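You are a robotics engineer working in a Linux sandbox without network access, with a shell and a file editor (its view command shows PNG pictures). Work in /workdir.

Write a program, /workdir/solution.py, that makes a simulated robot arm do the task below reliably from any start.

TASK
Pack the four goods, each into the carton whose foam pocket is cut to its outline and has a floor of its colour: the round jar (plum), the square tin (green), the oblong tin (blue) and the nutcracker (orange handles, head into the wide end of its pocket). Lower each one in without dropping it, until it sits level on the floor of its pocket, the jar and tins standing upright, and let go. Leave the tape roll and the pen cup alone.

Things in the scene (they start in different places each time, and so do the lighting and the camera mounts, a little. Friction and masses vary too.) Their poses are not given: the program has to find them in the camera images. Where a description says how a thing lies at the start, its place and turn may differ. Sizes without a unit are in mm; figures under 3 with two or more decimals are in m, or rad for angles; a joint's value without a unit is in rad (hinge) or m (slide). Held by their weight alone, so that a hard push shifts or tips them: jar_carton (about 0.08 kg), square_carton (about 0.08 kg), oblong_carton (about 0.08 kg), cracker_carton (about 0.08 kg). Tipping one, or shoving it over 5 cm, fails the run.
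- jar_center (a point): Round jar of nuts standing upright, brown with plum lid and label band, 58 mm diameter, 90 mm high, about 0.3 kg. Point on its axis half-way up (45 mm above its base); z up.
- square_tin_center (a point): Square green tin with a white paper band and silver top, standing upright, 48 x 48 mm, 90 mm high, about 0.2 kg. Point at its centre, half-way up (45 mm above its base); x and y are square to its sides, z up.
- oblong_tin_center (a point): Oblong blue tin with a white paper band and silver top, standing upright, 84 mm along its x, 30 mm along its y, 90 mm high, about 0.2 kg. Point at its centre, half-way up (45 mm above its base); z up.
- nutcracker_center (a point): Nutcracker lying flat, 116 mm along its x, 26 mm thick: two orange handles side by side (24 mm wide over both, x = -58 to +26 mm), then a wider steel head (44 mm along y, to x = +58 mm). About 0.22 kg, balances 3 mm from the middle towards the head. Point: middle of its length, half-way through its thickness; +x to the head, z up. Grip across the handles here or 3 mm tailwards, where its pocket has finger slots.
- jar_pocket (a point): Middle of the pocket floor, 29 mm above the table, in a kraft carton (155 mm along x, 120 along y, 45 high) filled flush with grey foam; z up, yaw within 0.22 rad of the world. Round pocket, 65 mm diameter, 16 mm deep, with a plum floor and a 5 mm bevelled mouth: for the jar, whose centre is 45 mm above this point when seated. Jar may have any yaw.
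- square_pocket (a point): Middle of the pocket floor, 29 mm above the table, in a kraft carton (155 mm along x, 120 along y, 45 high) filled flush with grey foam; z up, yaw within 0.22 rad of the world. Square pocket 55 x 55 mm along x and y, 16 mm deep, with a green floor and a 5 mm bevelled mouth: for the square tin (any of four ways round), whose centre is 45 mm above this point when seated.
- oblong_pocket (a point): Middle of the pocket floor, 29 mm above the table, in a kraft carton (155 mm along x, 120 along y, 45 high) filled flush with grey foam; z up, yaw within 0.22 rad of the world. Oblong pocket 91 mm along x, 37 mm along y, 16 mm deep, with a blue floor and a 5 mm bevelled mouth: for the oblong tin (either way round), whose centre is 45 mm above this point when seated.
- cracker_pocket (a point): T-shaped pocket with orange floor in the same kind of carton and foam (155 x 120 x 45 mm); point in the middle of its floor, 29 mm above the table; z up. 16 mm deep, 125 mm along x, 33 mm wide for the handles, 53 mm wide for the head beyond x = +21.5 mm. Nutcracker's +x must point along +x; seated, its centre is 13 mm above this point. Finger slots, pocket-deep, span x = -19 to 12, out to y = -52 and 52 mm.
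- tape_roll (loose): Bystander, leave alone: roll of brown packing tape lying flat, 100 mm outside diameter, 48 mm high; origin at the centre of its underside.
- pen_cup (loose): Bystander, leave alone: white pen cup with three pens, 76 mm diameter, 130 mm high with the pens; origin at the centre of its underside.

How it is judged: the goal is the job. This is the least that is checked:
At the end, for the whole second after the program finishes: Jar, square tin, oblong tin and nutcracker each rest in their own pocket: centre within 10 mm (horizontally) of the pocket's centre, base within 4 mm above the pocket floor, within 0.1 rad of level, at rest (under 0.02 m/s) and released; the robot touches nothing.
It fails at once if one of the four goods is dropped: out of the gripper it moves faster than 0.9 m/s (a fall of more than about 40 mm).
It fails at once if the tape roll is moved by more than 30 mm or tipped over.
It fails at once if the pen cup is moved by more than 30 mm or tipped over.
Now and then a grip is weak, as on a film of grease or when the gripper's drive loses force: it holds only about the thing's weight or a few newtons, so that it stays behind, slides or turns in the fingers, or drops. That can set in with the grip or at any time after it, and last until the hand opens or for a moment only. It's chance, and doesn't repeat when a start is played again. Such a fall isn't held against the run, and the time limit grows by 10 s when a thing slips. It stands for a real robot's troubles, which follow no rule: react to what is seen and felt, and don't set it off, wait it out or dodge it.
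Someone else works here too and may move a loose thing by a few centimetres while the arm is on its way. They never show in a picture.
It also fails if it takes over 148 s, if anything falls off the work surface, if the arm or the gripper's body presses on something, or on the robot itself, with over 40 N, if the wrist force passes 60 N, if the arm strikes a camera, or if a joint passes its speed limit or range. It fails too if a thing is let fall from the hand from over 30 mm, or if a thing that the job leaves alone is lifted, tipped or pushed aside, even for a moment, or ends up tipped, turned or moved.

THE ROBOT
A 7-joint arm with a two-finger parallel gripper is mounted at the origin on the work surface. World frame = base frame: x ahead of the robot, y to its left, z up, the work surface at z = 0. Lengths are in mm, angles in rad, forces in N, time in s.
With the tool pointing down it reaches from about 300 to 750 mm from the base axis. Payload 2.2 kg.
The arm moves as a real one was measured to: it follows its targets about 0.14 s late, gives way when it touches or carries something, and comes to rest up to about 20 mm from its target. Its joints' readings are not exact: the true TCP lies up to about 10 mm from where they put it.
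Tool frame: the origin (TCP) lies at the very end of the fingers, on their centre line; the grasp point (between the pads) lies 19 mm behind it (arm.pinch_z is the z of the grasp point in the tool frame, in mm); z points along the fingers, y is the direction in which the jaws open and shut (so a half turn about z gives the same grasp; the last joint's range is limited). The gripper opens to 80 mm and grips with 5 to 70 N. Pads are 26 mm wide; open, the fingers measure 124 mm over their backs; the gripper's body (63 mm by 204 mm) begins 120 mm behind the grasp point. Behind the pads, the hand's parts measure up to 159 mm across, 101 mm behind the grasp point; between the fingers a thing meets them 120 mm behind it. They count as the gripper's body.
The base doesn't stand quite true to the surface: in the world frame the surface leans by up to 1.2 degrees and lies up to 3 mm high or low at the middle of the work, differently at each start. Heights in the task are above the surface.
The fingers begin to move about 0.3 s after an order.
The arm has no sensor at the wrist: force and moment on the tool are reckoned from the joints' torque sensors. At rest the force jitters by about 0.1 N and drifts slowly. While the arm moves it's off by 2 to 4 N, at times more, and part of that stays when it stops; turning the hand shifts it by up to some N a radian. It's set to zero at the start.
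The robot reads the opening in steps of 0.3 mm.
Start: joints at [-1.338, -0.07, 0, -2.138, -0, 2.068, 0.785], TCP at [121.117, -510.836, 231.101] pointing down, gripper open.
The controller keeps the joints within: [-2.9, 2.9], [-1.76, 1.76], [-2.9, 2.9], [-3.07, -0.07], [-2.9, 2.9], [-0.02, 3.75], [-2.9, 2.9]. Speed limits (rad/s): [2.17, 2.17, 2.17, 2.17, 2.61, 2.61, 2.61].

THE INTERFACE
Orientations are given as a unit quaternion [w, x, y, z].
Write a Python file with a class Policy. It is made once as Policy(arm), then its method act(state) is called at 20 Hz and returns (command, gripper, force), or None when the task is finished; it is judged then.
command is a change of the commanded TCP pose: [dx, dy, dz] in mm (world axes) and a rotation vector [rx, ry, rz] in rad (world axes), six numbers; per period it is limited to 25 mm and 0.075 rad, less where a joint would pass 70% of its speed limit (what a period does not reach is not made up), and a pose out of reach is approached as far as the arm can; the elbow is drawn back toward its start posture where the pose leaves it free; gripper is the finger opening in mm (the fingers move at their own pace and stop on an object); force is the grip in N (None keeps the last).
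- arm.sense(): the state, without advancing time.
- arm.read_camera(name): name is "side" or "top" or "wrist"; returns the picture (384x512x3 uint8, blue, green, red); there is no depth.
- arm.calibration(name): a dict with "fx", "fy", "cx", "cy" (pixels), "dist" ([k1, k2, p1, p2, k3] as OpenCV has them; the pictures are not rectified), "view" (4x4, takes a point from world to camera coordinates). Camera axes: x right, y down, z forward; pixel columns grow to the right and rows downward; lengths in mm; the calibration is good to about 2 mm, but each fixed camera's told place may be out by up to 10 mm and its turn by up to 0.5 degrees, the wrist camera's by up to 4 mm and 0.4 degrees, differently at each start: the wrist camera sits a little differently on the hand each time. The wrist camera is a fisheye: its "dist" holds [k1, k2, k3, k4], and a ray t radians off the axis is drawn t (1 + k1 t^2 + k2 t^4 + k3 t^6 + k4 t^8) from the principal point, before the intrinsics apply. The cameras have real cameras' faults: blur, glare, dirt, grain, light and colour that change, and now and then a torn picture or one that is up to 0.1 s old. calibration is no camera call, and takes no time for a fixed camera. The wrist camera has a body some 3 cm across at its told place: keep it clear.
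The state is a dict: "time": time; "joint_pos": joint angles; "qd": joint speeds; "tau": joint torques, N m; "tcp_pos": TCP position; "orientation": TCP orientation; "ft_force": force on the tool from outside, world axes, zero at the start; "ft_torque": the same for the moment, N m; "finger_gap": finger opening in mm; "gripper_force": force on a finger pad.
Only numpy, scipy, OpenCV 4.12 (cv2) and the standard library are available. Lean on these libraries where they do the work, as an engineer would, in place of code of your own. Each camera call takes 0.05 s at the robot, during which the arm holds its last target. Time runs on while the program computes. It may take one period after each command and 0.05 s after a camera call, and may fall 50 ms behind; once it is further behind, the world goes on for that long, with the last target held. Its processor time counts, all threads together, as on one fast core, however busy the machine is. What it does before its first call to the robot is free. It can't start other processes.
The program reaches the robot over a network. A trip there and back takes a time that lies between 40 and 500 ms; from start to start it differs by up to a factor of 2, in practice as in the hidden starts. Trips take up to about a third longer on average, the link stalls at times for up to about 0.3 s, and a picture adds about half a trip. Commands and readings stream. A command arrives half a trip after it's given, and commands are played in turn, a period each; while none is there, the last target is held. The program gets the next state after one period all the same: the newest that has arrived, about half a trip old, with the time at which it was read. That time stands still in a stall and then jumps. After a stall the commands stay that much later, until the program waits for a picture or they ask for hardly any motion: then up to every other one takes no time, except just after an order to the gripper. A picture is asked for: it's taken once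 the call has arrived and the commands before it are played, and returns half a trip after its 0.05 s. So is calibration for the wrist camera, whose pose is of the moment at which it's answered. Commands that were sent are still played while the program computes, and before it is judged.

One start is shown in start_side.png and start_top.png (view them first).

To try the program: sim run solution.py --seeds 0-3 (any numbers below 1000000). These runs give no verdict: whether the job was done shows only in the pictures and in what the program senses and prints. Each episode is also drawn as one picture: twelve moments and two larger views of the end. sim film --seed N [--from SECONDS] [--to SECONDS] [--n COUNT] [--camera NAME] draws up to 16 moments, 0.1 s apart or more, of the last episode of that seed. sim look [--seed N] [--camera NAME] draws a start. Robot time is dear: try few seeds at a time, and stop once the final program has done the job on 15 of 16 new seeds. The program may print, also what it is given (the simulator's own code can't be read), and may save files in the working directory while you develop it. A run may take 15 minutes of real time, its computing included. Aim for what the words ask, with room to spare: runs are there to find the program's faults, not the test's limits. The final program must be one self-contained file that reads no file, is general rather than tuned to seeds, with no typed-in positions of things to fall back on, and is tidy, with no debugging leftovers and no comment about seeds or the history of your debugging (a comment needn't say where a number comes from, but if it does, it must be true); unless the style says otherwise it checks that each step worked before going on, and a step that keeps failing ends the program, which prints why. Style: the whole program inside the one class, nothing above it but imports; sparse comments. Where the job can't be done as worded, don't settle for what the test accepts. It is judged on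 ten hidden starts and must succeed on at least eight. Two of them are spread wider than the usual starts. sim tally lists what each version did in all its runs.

View /workdir/start_side.png

View /workdir/start_top.png

```bash
cd /workdir; ls -la; sim --help; sim run --help; sim look --help; sim film --help; nproc; python3 -V
```

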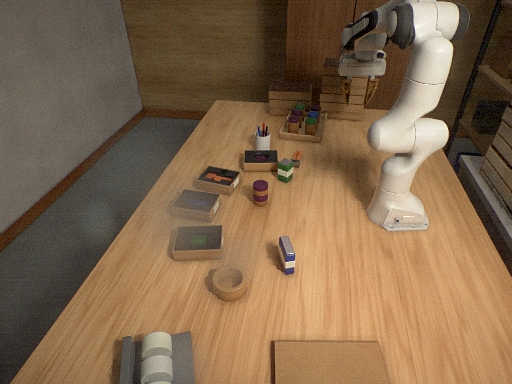

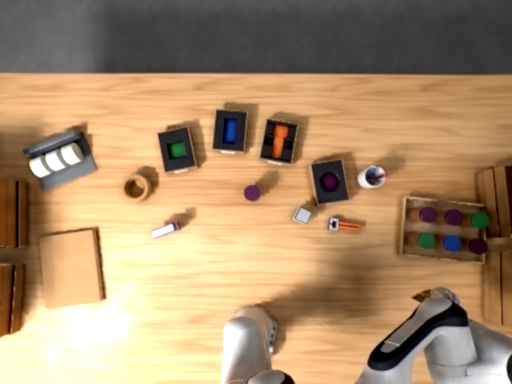

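```text
total 568
drwxr-xr-x  3 agent agent   4096 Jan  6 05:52 .
drwxr-xr-x 23 root  root    4096 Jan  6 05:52 ..
drwxr-xr-x  2 agent agent   4096 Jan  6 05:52 pics
-rw-r--r--  1 agent agent 351102 Jan  1  1970 start_side.png
-rw-r--r--  1 agent agent 215770 Jan  1  1970 start_top.png
usage: sim [-h] {run,look,film,tally} ...

positional arguments:
  {run,look,film,tally}

options:
  -h, --help            show this help message and exit
usage: sim run [-h] [--seeds SEEDS] [--film] program

positional arguments:
  program

options:
  -h, --help     show this help message and exit
  --seeds SEEDS
  --film
usage: sim look [-h] [--seed SEED] [--camera CAMERA]

options:
  -h, --help       show this help message and exit
  --seed SEED
  --camera CAMERA
usage: sim film [-h] [--seed SEED] [--from START] [--to STOP] [--n N]
                [--camera CAMERA]

options:
  -h, --help       show this help message and exit
  --seed SEED
  --from START
  --to STOP
  --n N
  --camera CAMERA
4
Python 3.13.15
```

```bash
cd /workdir; for s in 0 1 2 3 4 5; do sim look --seed $s --camera top; done; sim look --seed 0 --camera wrist; sim look --seed 0; ls pics; sim tally
```

```text
picture: /workdir/pics/look_1.png
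picture: /workdir/pics/look_2.png
picture: /workdir/pics/look_3.png
picture: /workdir/pics/look_4.png
picture: /workdir/pics/look_5.png
picture: /workdir/pics/look_6.png
picture: /workdir/pics/look_7.png
picture: /workdir/pics/look_8.png
look_1.png
look_2.png
look_3.png
look_4.png
look_5.png
look_6.png
look_7.png
look_8.png
no runs yet
```

```bash
cd /workdir; python3 -c "
import cv2,numpy as np
im=[cv2.imread(f'pics/look_{i}.png') for i in range(1,9)]
print([i.shape for i in im])
cv2.imwrite('m.png',np.vstack([np.hstack(im[0:3]),np.hstack(im[3:6])]))
cv2.imwrite('m2.png',np.hstack(im[6:8]))
"
```

View /workdir/m.png

View /workdir/m2.png

```text
[(384, 512, 3), (384, 512, 3), (384, 512, 3), (384, 512, 3), (384, 512, 3), (384, 512, 3), (384, 512, 3), (384, 512, 3)]
```

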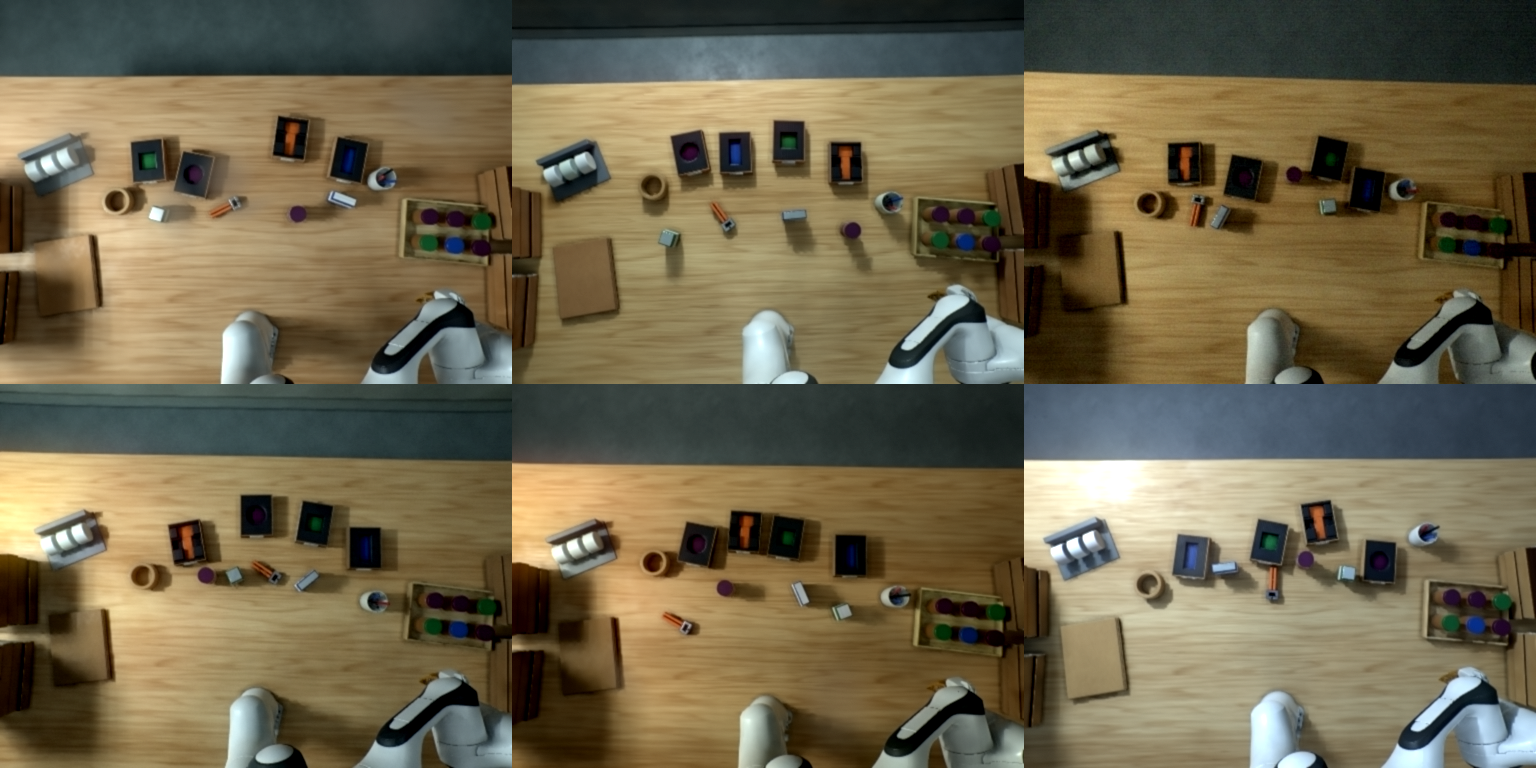

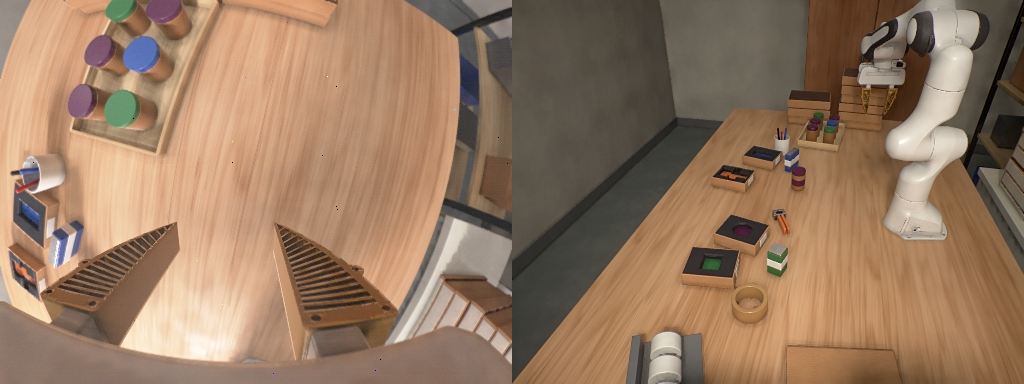

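```bash
cd /workdir; mkdir -p data; cat > probe.py <<'E'
import numpy as np, cv2, pickle, time
from scipy.spatial.transform import Rotation as R
class Policy:
    def __init__(s,arm):
        s.arm=arm; s.g=s.run(); s.log=[]; s.shots=[]
        print([a for a in dir(arm) if not a.startswith('_')], arm.pinch_z)
    def act(s,st):
        s.st=st; s.log.append((dict(st),getattr(s,'p',None)))
        try: return next(s.g)
        except StopIteration:
            pickle.dump((s.log,s.shots),open('data/probe_%d.pkl'%int(time.time()*1000%1e9),'wb')); return None
    def shot(s,n):
        t0=s.arm.sense()['time']
        im=s.arm.read_camera(n); t1=s.arm.sense()['time']; c=s.arm.calibration(n); st=s.arm.sense()
        print(n,t0,t1,st['time'],np.round(st['tcp_pos'],1),np.round(s.p,1))
        s.shots.append((n,im,c,dict(st))); return c
    def move(s,p,yaw,n):
        p=np.array(p,float); Rt=R.from_euler('z',yaw)*R.from_euler('x',np.pi)
        dp=p-s.p; dr=(Rt*s.R.inv()).as_rotvec(); u=0
        for i in range(1,n+1):
            x=i/n; v=x*x*(3-2*x)
            s.p=s.p+dp*(v-u)
            yield (np.r_[dp,dr]*(v-u),80,20); u=v
        s.R=Rt
        for i in range(20): yield (np.zeros(6),80,20)
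    def run(s):
        st=s.st; print(st)
        s.p=np.array(st['tcp_pos']); q=st['orientation']; s.R=R.from_quat([*q[1:],q[0]])
        print(s.R.as_matrix())
        for n in ('top','side','wrist'): print(s.shot(n))
        for p,yaw,n in [((400,-300,250),-.6,40),((450,-250,170),0,25),((500,0,170),0,25),((450,250,170),0,25),((450,250,170),1.2,30),((450,0,170),-1.2,50)]:
            yield from s.move(p,yaw,n)
            s.shot('wrist')
        s.shot('top')
E
time sim run probe.py --seeds 0
```

```text
seed 0: ran (19.19 s)
  peaks (forces smoothed over 0.04 s; joint_speed as a share of its limit): {'wrist_N': 1.36, 'joint_speed': 0.45}
  printed:
    ['IKError', 'calibration', 'pinch_z', 'read_camera', 'sense'] -18.9
    {'time': 0.0, 'joint_pos': array([-1.33800122e+00, -6.91627100e-02,  3.05988969e-05, -2.13813739e+00,
           -1.61031613e-07,  2.06781356e+00,  7.85002223e-01]), 'qd': array([-7.10603875e-04,  4.83381730e-06, -4.84869596e-04,  2.60923947e-04,
            4.16099378e-04,  1.10385351e-03,  1.27579847e-04]), 'tau': array([ -0.09930001, -27.64916309,  -0.10570658,  22.8135317 ,
             0.55131102,   2.44269952,  -0.03831842]), 'tcp_pos': array([ 121.09708143, -510.68799828,  230.53119001]), 'orientation': array([-3.59171317e-04,  7.84450549e-01, -6.20191099e-01, -4.56119839e-04]), 'ft_force': array([0., 0., 0.]), 'ft_torque': array([-0.00182442, -0.0011801 , -0.00274422]), 'gripper_force': 0.0, 'finger_gap': 80.575}
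    [[ 2.30725585e-01 -9.73018824e-01 -2.70097208e-04]
     [-9.73018169e-01 -2.30725743e-01  1.12926720e-03]
     [-1.16111662e-03  2.25865560e-06 -9.99999326e-01]]
    top 0.0 0.125 0.125 [ 121.1 -510.7  230.5] [ 121.1 -510.7  230.5]
    {'fx': 338.336, 'fy': 338.336, 'cx': 255.5, 'cy': 191.5, 'dist': array([-0.05,  0.06,  0.  ,  0.  ,  0.  ]), 'view': array([[-1.01924336e-02, -9.99902862e-01, -9.50693142e-03,
            -9.74477771e+00],
           [-9.95720805e-01,  1.10221772e-02, -9.17528726e-02,
             5.04613991e+02],
           [ 9.18487470e-02,  8.53106435e-03, -9.95736425e-01,
             1.20899585e+03],
           [ 0.00000000e+00,  0.00000000e+00,  0.00000000e+00,
             1.00000000e+00]])}
    side 0.125 0.2667 0.2667 [ 121.1 -510.7  230.5] [ 121.1 -510.7  230.5]
    {'fx': 345.69066666666663, 'fy': 345.25333333333333, 'cx': 259.22266666666667, 'cy': 191.72933333333333, 'dist': array([-0.0562 ,  0.06441,  0.0006 ,  0.00081, -0.02084]), 'view': array([[-9.81029135e-01, -1.93055314e-01,  1.76488250e-02,
             4.86332142e+02],
           [-1.24169431e-01,  5.55835996e-01, -8.21966118e-01,
             1.12494981e+02],
           [ 1.48875075e-01, -8.08564154e-01, -5.69262875e-01,
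             1.28046105e+03],
           [ 0.00000000e+00,  0.00000000e+00,  0.00000000e+00,
             1.00000000e+00]])}
    wrist 0.2667 0.4417 0.5083 [ 121.1 -510.7  230.5] [ 121.1 -510.7  230.5]
    {'fx': 239.61599999999999, 'fy': 239.6992, 'cx': 252.1112, 'cy': 204.956, 'dist': array([-0.02263,  0.00157, -0.00204, -0.     ]), 'view': array([[-9.72842112e-01, -2.31468893e-01, -6.13478131e-04,
            -2.52142821e+01],
           [-2.25211184e-01,  9.45922757e-01,  2.33473895e-01,
             4.80725614e+02],
           [-5.34616411e-02,  2.27271399e-01, -9.72362877e-01,
             5.42882449e+02],
           [ 0.00000000e+00,  0.00000000e+00,  0.00000000e+00,
             1.00000000e+00]])}
    wrist 3.5083 3.6917 3.7583 [ 397.3 -299.5  246.8] [ 400. -300.  250.]
    wrist 6.0167 6.1583 6.225 [ 450.2 -245.2  169.8] [ 450. -250.  170.]
    wrist 8.4667 8.6167 8.7 [497.6  -0.8 165.9] [500.  -0. 170.]
    wrist 10.95 11.1583 11.2167 [444.4 246.1 168.8] [450. 250. 170.]
    wrist 13.7083 13.875 13.9333 [443.  248.7 169.1] [450. 250. 170.]
    wrist 17.4333 17.6583 17.7167 [453.1   4.3 164.4] [450.   0. 170.]
    top 17.7167 17.8667 17.8667 [453.1   4.3 164.4] [450.   0. 170.]
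seed 0 drawn, picture: /workdir/pics/film_1_0.png
1 run

real	0m22.069s
user	0m0.030s
sys	0m0.009s
```

```bash
cd /workdir; cat > v.py <<'E'
import pickle,glob,cv2,numpy as np
from scipy.spatial.transform import Rotation as R
np.set_printoptions(precision=3,suppress=True,linewidth=200)
log,shots=pickle.load(open(glob.glob('data/probe*')[0],'rb'))
im=[s[1] for s in shots[3:9]]
cv2.imwrite('m.png',np.vstack([np.hstack(im[0:3]),np.hstack(im[3:6])]))
for n,i,c,st in shots:
    if n=='wrist':
        q=st['orientation'];T=np.eye(4);T[:3,:3]=R.from_quat([*q[1:],q[0]]).as_matrix();T[:3,3]=st['tcp_pos']
        print((np.linalg.inv(T)@np.linalg.inv(c['view']))[:3], R.from_matrix(T[:3,:3]).as_euler('xyz'))
for st,p in log[::4]: print(round(st['time'],2),st['tcp_pos'],p,st['ft_force'],st['joint_pos'][6].round(2))
E
python3 v.py
```

View /workdir/m.png

View /workdir/pics/film_1_0.png

```text
[[   0.001   -0.973   -0.232   69.143]
 [   1.       0.001   -0.      25.017]
 [   0.001   -0.232    0.973 -185.175]] [ 3.142  0.001 -1.338]
[[   0.001   -0.973   -0.232   69.143]
 [   1.       0.001   -0.      25.017]
 [   0.001   -0.232    0.973 -185.175]] [ 3.132 -0.01  -0.608]
[[   0.001   -0.973   -0.232   69.142]
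 [   1.       0.001   -0.      25.02 ]
 [   0.001   -0.232    0.973 -185.176]] [-3.122  0.002 -0.016]
[[   0.001   -0.973   -0.232   69.142]
 [   1.       0.001   -0.      25.03 ]
 [   0.001   -0.232    0.973 -185.172]] [-3.136  0.014  0.014]
[[   0.001   -0.973   -0.232   69.146]
 [   1.       0.001   -0.      25.025]
 [   0.001   -0.232    0.973 -185.174]] [-3.137  0.006  0.009]
[[   0.001   -0.973   -0.232   69.143]
 [   1.       0.001   -0.      25.018]
 [   0.001   -0.232    0.973 -185.176]] [-3.129 -0.007  1.182]
[[   0.001   -0.973   -0.232   69.143]
 [   1.       0.001   -0.      25.017]
 [   0.001   -0.232    0.973 -185.176]] [ 3.125  0.025 -1.188]
0.0 [ 121.097 -510.688  230.531] None [0. 0. 0.] 0.79
0.7 [ 121.14  -510.678  230.53 ] [ 128.906 -504.789  231.076] [-0.356 -0.291 -0.141] 0.78
0.91 [ 126.813 -508.459  229.638] [ 150.103 -488.776  232.556] [-1.85  -0.5   -0.384] 0.79
1.11 [ 146.57  -499.418  226.738] [ 181.34  -465.179  234.736] [-2.164 -0.301 -2.166] 0.78
1.31 [ 178.769 -479.901  226.986] [ 219.271 -436.526  237.384] [-3.563  0.021 -0.733] 0.78
1.51 [ 216.797 -452.56   230.824] [ 260.549 -405.344  240.266] [-2.188 -0.162 -0.828] 0.77
1.72 [ 260.121 -418.817  234.752] [ 301.826 -374.162  243.147] [-2.452  0.242 -1.747] 0.76
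1.92 [ 301.62  -385.992  237.758] [ 339.757 -345.509  245.795] [-2.398  0.065 -0.973] 0.75
2.11 [ 336.78  -355.701  238.187] [ 370.994 -321.912  247.975] [-3.491  0.309 -2.196] 0.74
2.31 [ 365.693 -328.639  239.84 ] [ 392.191 -305.899  249.455] [-2.948  0.005 -0.524] 0.74
2.52 [ 386.668 -309.347  244.696] [ 400. -300.  250.] [-3.61  -1.086 -1.239] 0.73
2.7 [ 395.218 -301.219  247.256] [ 400. -300.  250.] [-4.484 -0.81  -1.78 ] 0.73
2.91 [ 396.454 -300.313  247.005] [ 400. -300.  250.] [-4.244 -1.254 -1.206] 0.73
3.11 [ 396.109 -300.942  246.561] [ 400. -300.  250.] [-2.873 -0.023 -1.459] 0.73
3.31 [ 396.585 -300.427  246.577] [ 400. -300.  250.] [-3.348 -0.631 -1.14 ] 0.73
3.51 [ 397.023 -299.89   246.73 ] [ 400. -300.  250.] [-4.552 -0.196 -0.627] 0.73
3.97 [ 397.573 -299.111  246.559] [ 403.43  -296.57   244.511] [-5.278 -0.714 -1.102] 0.73
4.16 [ 400.071 -294.826  243.417] [ 412.083 -287.917  230.667] [-4.593 -0.212  0.318] 0.7
4.37 [ 409.79  -284.89   232.624] [ 423.501 -276.499  212.399] [-6.572 -1.978 -0.974] 0.62
4.55 [ 422.046 -274.11   215.718] [ 435.226 -264.774  193.639] [-5.477 -1.112 -0.11 ] 0.53
4.76 [ 434.416 -261.34   195.478] [ 444.8  -255.2   178.32] [-4.769 -2.616 -1.689] 0.42
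4.97 [ 444.658 -250.377  179.302] [ 449.766 -250.234  170.374] [-7.11  -2.558 -0.664] 0.34
5.16 [ 449.946 -244.759  170.933] [ 450. -250.  170.] [-7.466 -3.274 -0.018] 0.29
5.36 [ 450.396 -244.659  169.689] [ 450. -250.  170.] [-6.835 -2.799  0.58 ] 0.28
5.56 [ 450.077 -245.364  169.726] [ 450. -250.  170.] [-6.37  -2.992  0.298] 0.28
5.77 [ 450.138 -245.267  169.747] [ 450. -250.  170.] [-6.294 -3.009  0.13 ] 0.28
5.97 [ 450.179 -245.2    169.765] [ 450. -250.  170.] [-6.176 -3.075  0.122] 0.28
6.37 [ 450.241 -245.094  169.781] [ 451.987 -240.064  170.   ] [-5.935 -2.967 -0.208] 0.28
6.58 [ 453.32  -237.28   168.899] [ 459.565 -202.176  170.   ] [-6.587 -3.39  -0.097] 0.28
6.78 [ 464.273 -203.547  164.414] [ 470.522 -147.392  170.   ] [-7.183 -3.966 -0.728] 0.34
6.97 [ 477.733 -148.624  162.711] [482.4 -88.  170. ] [-6.409 -3.659 -1.04 ] 0.45
7.17 [488.729 -84.688 164.452] [492.742 -36.288 170.   ] [-5.626 -2.284 -0.868] 0.57
7.37 [495.275 -35.285 165.112] [499.091  -4.544 170.   ] [-5.644 -2.151 -0.08 ] 0.67
7.57 [497.247  -4.881 165.195] [500.  -0. 170.] [-5.375 -1.555 -0.371] 0.74
7.77 [497.421   0.955 165.252] [500.  -0. 170.] [-4.451 -1.699 -1.524] 0.75
7.97 [497.473  -1.755 165.411] [500.  -0. 170.] [-5.005 -2.095 -0.97 ] 0.75
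8.17 [497.525  -1.756 165.563] [500.  -0. 170.] [-4.855 -1.592 -0.679] 0.75
8.37 [497.572  -1.088 165.697] [500.  -0. 170.] [-5.445 -2.566  0.032] 0.75
8.79 [497.634  -0.688 165.88 ] [499.091   4.544 170.   ] [-5.554 -2.477 -0.09 ] 0.75
8.99 [497.627   3.265 165.889] [492.742  36.288 170.   ] [-6.014 -4.816  0.385] 0.76
9.19 [496.468  30.298 165.649] [482.4  88.  170. ] [-5.277 -6.804  0.599] 0.81
9.4 [488.387  86.319 164.156] [470.522 147.392 170.   ] [-6.785 -4.671 -1.03 ] 0.92
9.6 [473.646 146.612 163.698] [459.565 202.176 170.   ] [-5.824 -3.347 -0.407] 1.05
9.78 [460.465 186.591 163.924] [451.987 240.064 170.   ] [-5.807 -4.618 -0.907] 1.13
9.99 [447.864 226.957 168.194] [450. 250. 170.] [-7.223 -3.258 -1.321] 1.22
10.19 [442.604 246.76  170.164] [450. 250. 170.] [-5.228 -2.554 -0.411] 1.26
10.39 [443.853 246.227 169.04 ] [450. 250. 170.] [-6.168 -2.325 -0.807] 1.26
10.59 [444.958 244.751 168.464] [450. 250. 170.] [-6.155 -1.243 -0.423] 1.26
10.79 [444.64  245.501 168.574] [450. 250. 170.] [-6.316 -1.758  0.166] 1.26
11.27 [444.407 246.102 168.842] [450. 250. 170.] [-6.667 -1.953 -0.674] 1.26
11.46 [444.268 246.354 168.847] [450. 250. 170.] [-6.243 -2.384 -0.982] 1.26
11.66 [443.585 247.584 168.849] [450. 250. 170.] [-6.066 -2.759 -0.262] 1.2
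11.86 [443.636 247.541 168.92 ] [450. 250. 170.] [-5.686 -3.807 -1.633] 1.04
12.06 [443.847 247.181 168.948] [450. 250. 170.] [-6.084 -3.921 -1.568] 0.82
12.27 [443.849 247.192 168.975] [450. 250. 170.] [-8.225 -4.447 -1.452] 0.58
12.47 [443.784 247.341 169.022] [450. 250. 170.] [-4.917 -6.36  -0.776] 0.36
12.65 [443.692 247.528 169.058] [450. 250. 170.] [-4.801 -6.817 -0.904] 0.2
12.87 [443.517 247.86  169.082] [450. 250. 170.] [-4.069 -7.79  -0.31 ] 0.11
13.06 [443.286 248.278 169.089] [450. 250. 170.] [-3.43  -8.529 -0.165] 0.09
13.26 [443.163 248.499 169.093] [450. 250. 170.] [-3.826 -8.628 -0.258] 0.09
13.47 [443.136 248.547 169.094] [450. 250. 170.] [-4.318 -8.561 -0.139] 0.09
13.66 [443.106 248.6   169.093] [450. 250. 170.] [-4.217 -8.84  -0.204] 0.09
14.09 [443.05  248.699 169.091] [450.    247.408 170.   ] [-4.586 -8.338 -0.167] 0.09
14.28 [444.503 246.109 169.112] [450.    236.672 170.   ] [-5.728 -7.14  -0.333] 0.1
14.49 [448.913 237.836 169.086] [450.    219.024 170.   ] [-5.376 -5.981 -0.182] 0.17
14.68 [452.063 225.181 166.424] [450. 196. 170.] [-6.491 -3.974 -1.59 ] 0.3
14.88 [453.885 204.206 162.843] [450.    169.136 170.   ] [-4.672 -4.772 -1.159] 0.47
15.09 [454.694 175.586 163.061] [450.    139.968 170.   ] [-6.916 -2.155  0.647] 0.69
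15.29 [454.272 145.585 164.183] [450.    110.032 170.   ] [-4.602 -2.382 -0.705] 0.91
15.49 [453.569 115.207 164.58 ] [450.     80.864 170.   ] [-6.096 -1.114  0.291] 1.13
15.68 [453.315  87.009 164.558] [450.  54. 170.] [-3.784  1.338  0.012] 1.34
15.88 [453.165  59.95  164.497] [450.     30.976 170.   ] [-4.061  1.969 -0.403] 1.54
16.07 [453.06   37.689 164.489] [450.     13.328 170.   ] [-2.165  1.593 -0.761] 1.71
16.28 [453.017  19.111 164.458] [450.      2.592 170.   ] [-3.359  1.908 -0.944] 1.85
16.49 [453.054   7.898 164.385] [450.   0. 170.] [-0.459  1.854 -1.78 ] 1.94
16.68 [453.08    5.036 164.359] [450.   0. 170.] [-1.805  2.366 -1.356] 1.96
16.89 [453.088   5.027 164.355] [450.   0. 170.] [-1.368  2.227 -1.613] 1.97
17.09 [453.091   5.021 164.354] [450.   0. 170.] [-1.43   2.126 -1.429] 1.97
17.29 [453.094   4.856 164.354] [450.   0. 170.] [-1.35   1.783 -1.708] 1.97
```

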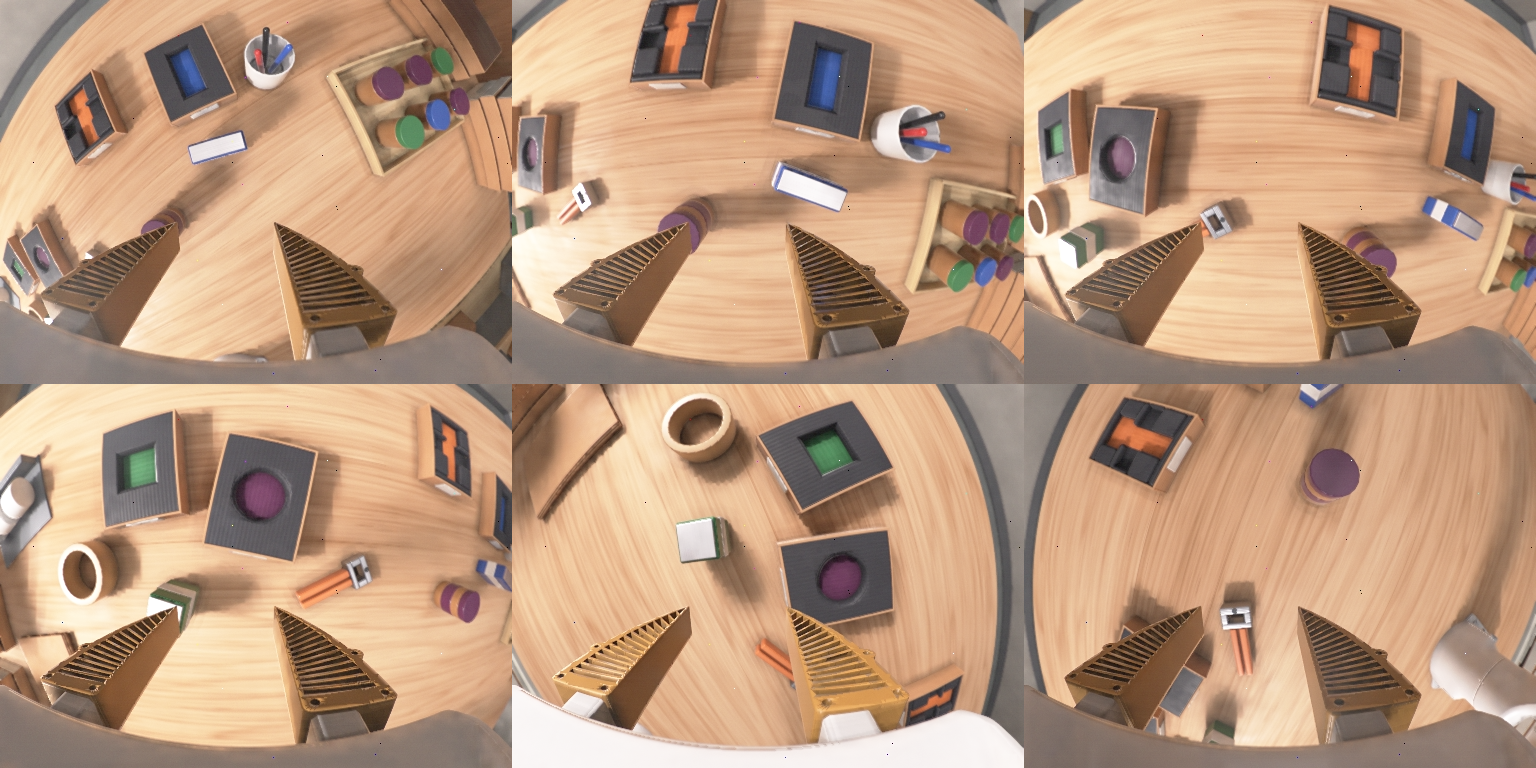

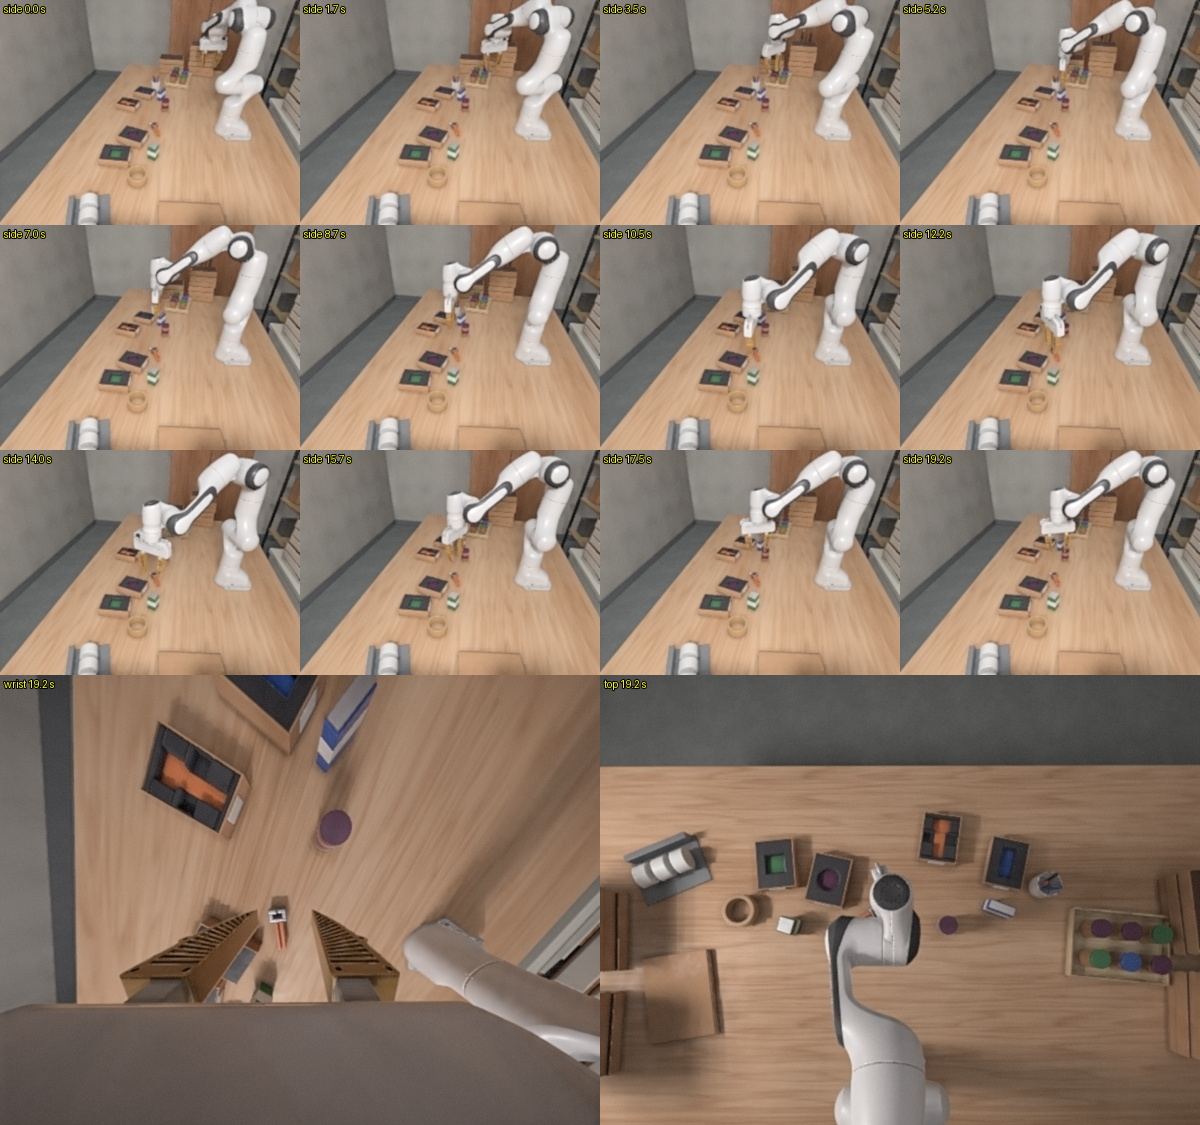

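```bash
cd /workdir; mkdir -p looks; for s in $(seq 0 39); do f=$(sim look --seed $s --camera top | cut -d' ' -f2); mv $f looks/top_$s.png; done; for s in $(seq 0 11); do f=$(sim look --seed $s --camera wrist | cut -d' ' -f2); mv $f looks/wrist_$s.png; done
python3 - <<'E'
import pickle,glob,cv2,numpy as np
log,shots=pickle.load(open(glob.glob('data/probe*')[0],'rb'))
def c(i,x,y,w=128,s=4): return cv2.resize(shots[i][1][y:y+w,x:x+w],None,fx=512/w,fy=512/w,interpolation=cv2.INTER_CUBIC)
cv2.imwrite('m.png',np.vstack([np.hstack([c(4,245,140,100),c(7,145,105,100),c(6,285,150,100)]),np.hstack([c(5,270,0,130),c(6,190,40,145),c(4,245,10,140)])]))
im=[cv2.imread(f'looks/wrist_{i}.png')[190:384,20:420] for i in range(12)]
cv2.imwrite('m2.png',np.vstack([np.hstack(im[i:i+4]) for i in (0,4,8)]))
im=[cv2.imread(f'looks/top_{i}.png')[80:280,60:460] for i in range(6,38)]
cv2.imwrite('m3.png',np.vstack([np.hstack(im[i:i+4]) for i in range(0,32,4)]))
E
```

View /workdir/m.png

View /workdir/m2.png

View /workdir/m3.png

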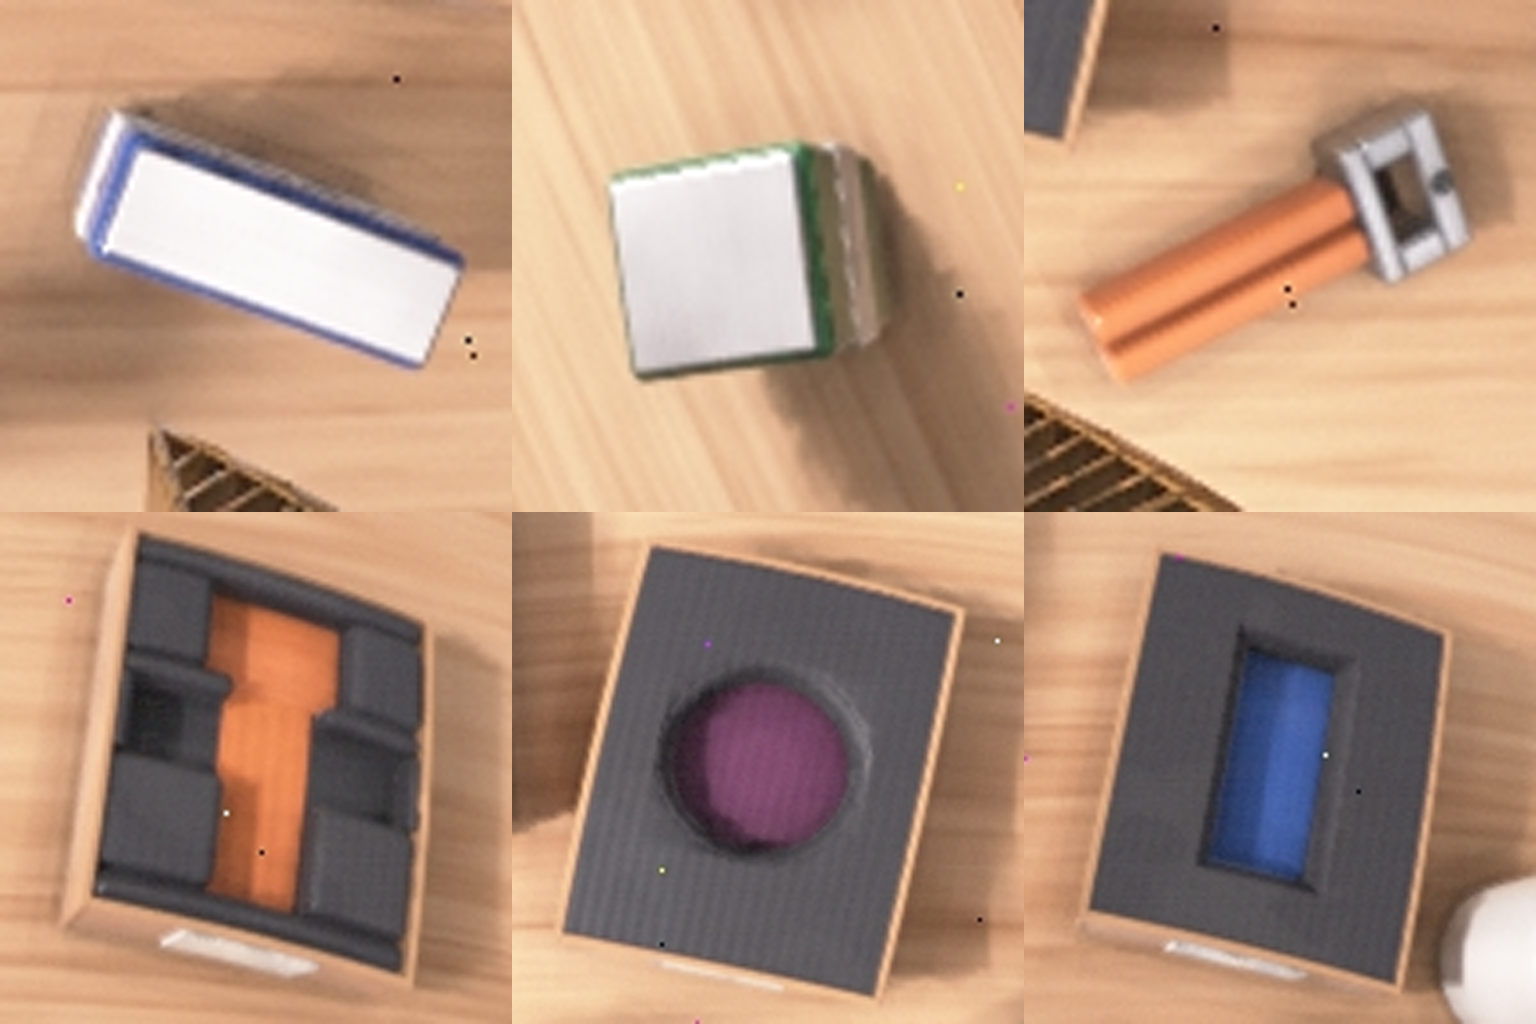

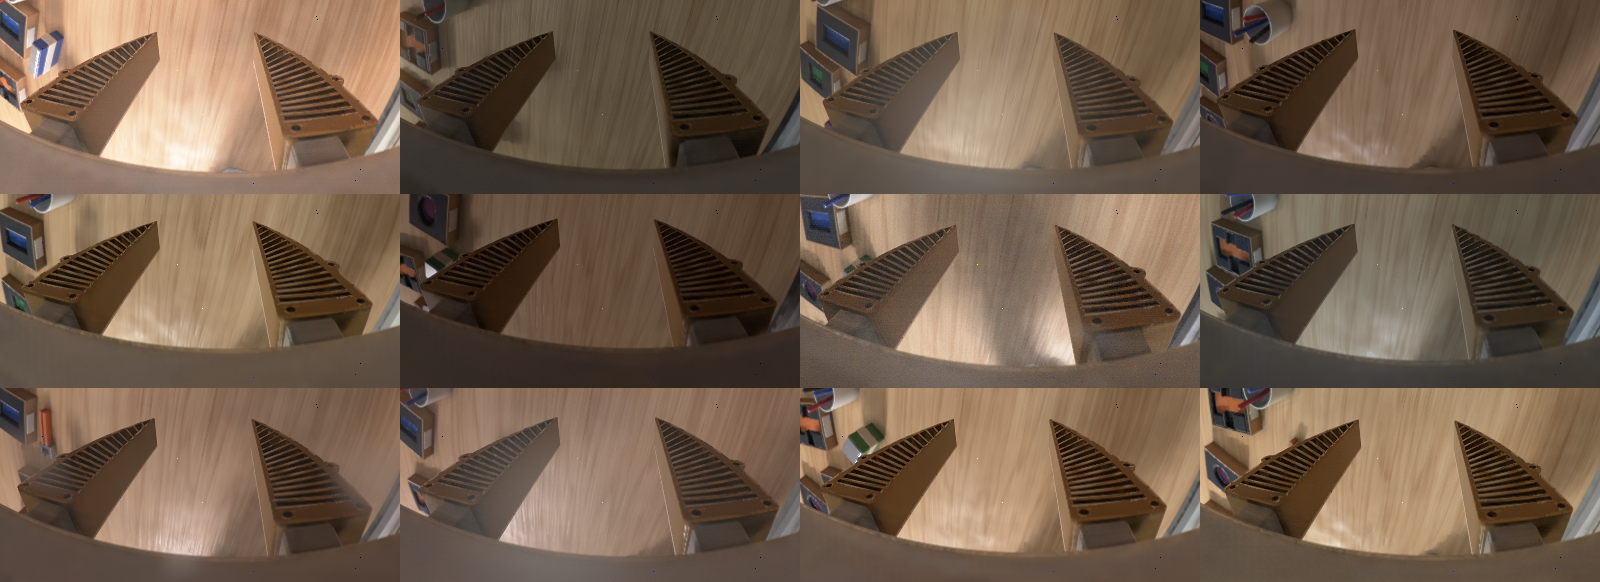

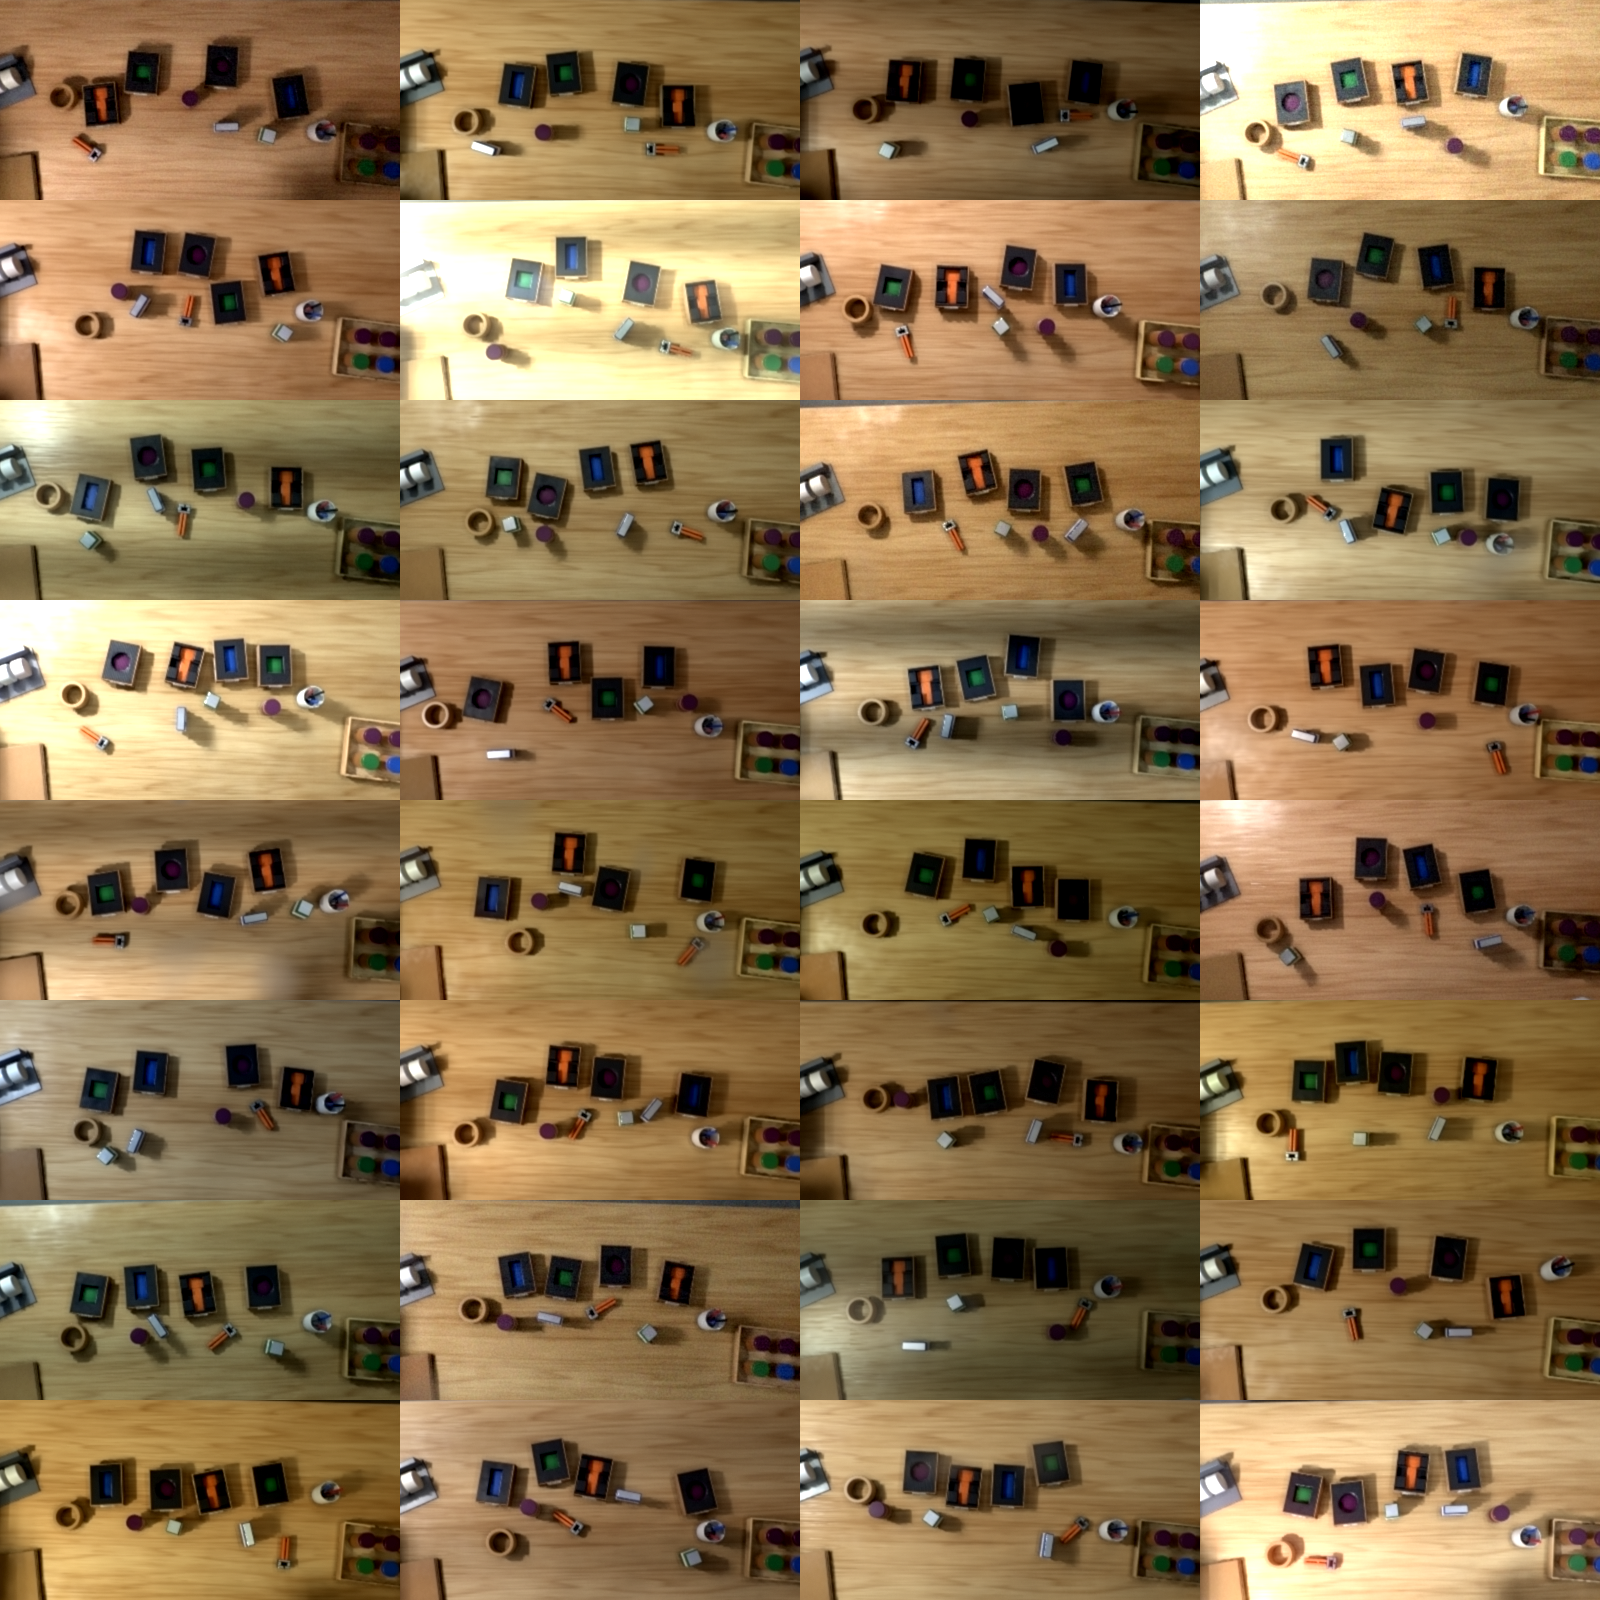

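```bash
cd /workdir; python3 - <<'E'
import pickle,glob,cv2,numpy as np
log,shots=pickle.load(open(glob.glob('data/probe*')[0],'rb'))
c=shots[2][2];K=np.array([[c['fx'],0,c['cx']],[0,c['fy'],c['cy']],[0,0,1]])
st=shots[2][3]
from scipy.spatial.transform import Rotation as R
q=st['orientation'];T=np.eye(4);T[:3,:3]=R.from_quat([*q[1:],q[0]]).as_matrix();T[:3,3]=st['tcp_pos']
V=c['view']@T
def pr(P):
    P=np.array(P,float)@V[:3,:3].T+V[:3,3]
    return cv2.fisheye.projectPoints(P[None],np.zeros(3),np.zeros(3),K,c['dist'])[0][0]
# align all looks on the ribs and average
ims=[cv2.imread(f'looks/wrist_{i}.png').astype(np.float32) for i in range(12)]
def g(i):
    x=np.log(i.mean(2)+10); return cv2.GaussianBlur(x,(0,0),1)-cv2.GaussianBlur(x,(0,0),5)
for box in [(215,275,120,190),(215,275,265,335)]:
    t=g(ims[0])[box[0]:box[1],box[2]:box[3]]; o=[]
    for i in ims:
        r=cv2.matchTemplate(g(i)[box[0]-10:box[1]+10,box[2]-10:box[3]+10],t,cv2.TM_CCOEFF_NORMED)
        r=cv2.resize(r,None,fx=5,fy=5,interpolation=cv2.INTER_CUBIC)
        _,m,_,l=cv2.minMaxLoc(r); o.append(((l[0]-2)/5-10,(l[1]-2)/5-10,m))
    print(np.round(o,1).T,np.mean(o,0))
out=[]
for k in (4,2):
    x0,y0,s=90,205,6
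    v=cv2.resize(ims[k][y0:y0+130,x0:x0+260].astype(np.uint8),None,fx=s,fy=s,interpolation=cv2.INTER_CUBIC)
    for sy in(-40.3,40.3):
      for sx in (-13,13):
        for p in pr([[sx,sy,z] for z in range(0,-100,-10)]):
            cv2.circle(v,(int((p[0]-x0+.5)*s),int((p[1]-y0+.5)*s)),3,(255,0,0),-1)
    out.append(v)
cv2.imwrite('m.png',np.vstack(out))
E
```

View /workdir/m.png

```text
[[ 0.  -4.4  0.6 -1.8  1.4  1.4 -1.4 -2.4 -2.6  0.4 -2.4  2.4]
 [ 0.  -1.2 -0.6 -3.2 -6.4 -9.  -1.4 -2.8 -2.4 -3.  -1.6 -0.8]
 [ 1.   1.   1.   1.   0.8  0.8  1.   0.9  1.   1.   0.9  0.9]] [-0.73333333 -2.7         0.93245604]
[[ -0.4  -6.2  -1.6  -1.4  -3.4  -0.6   0.6  -3.8  -4.4   0.8  -6.6  -0.6]
 [  0.2  -1.4   0.2  -3.2  -8.2 -10.4  -1.6  -3.4  -1.6  -3.2  -2.4  -0.4]
 [  1.    0.9   0.9   1.    0.7   0.7   0.9   0.9   0.9   0.9   0.9   0.9]] [-2.3        -2.95        0.89448893]
```

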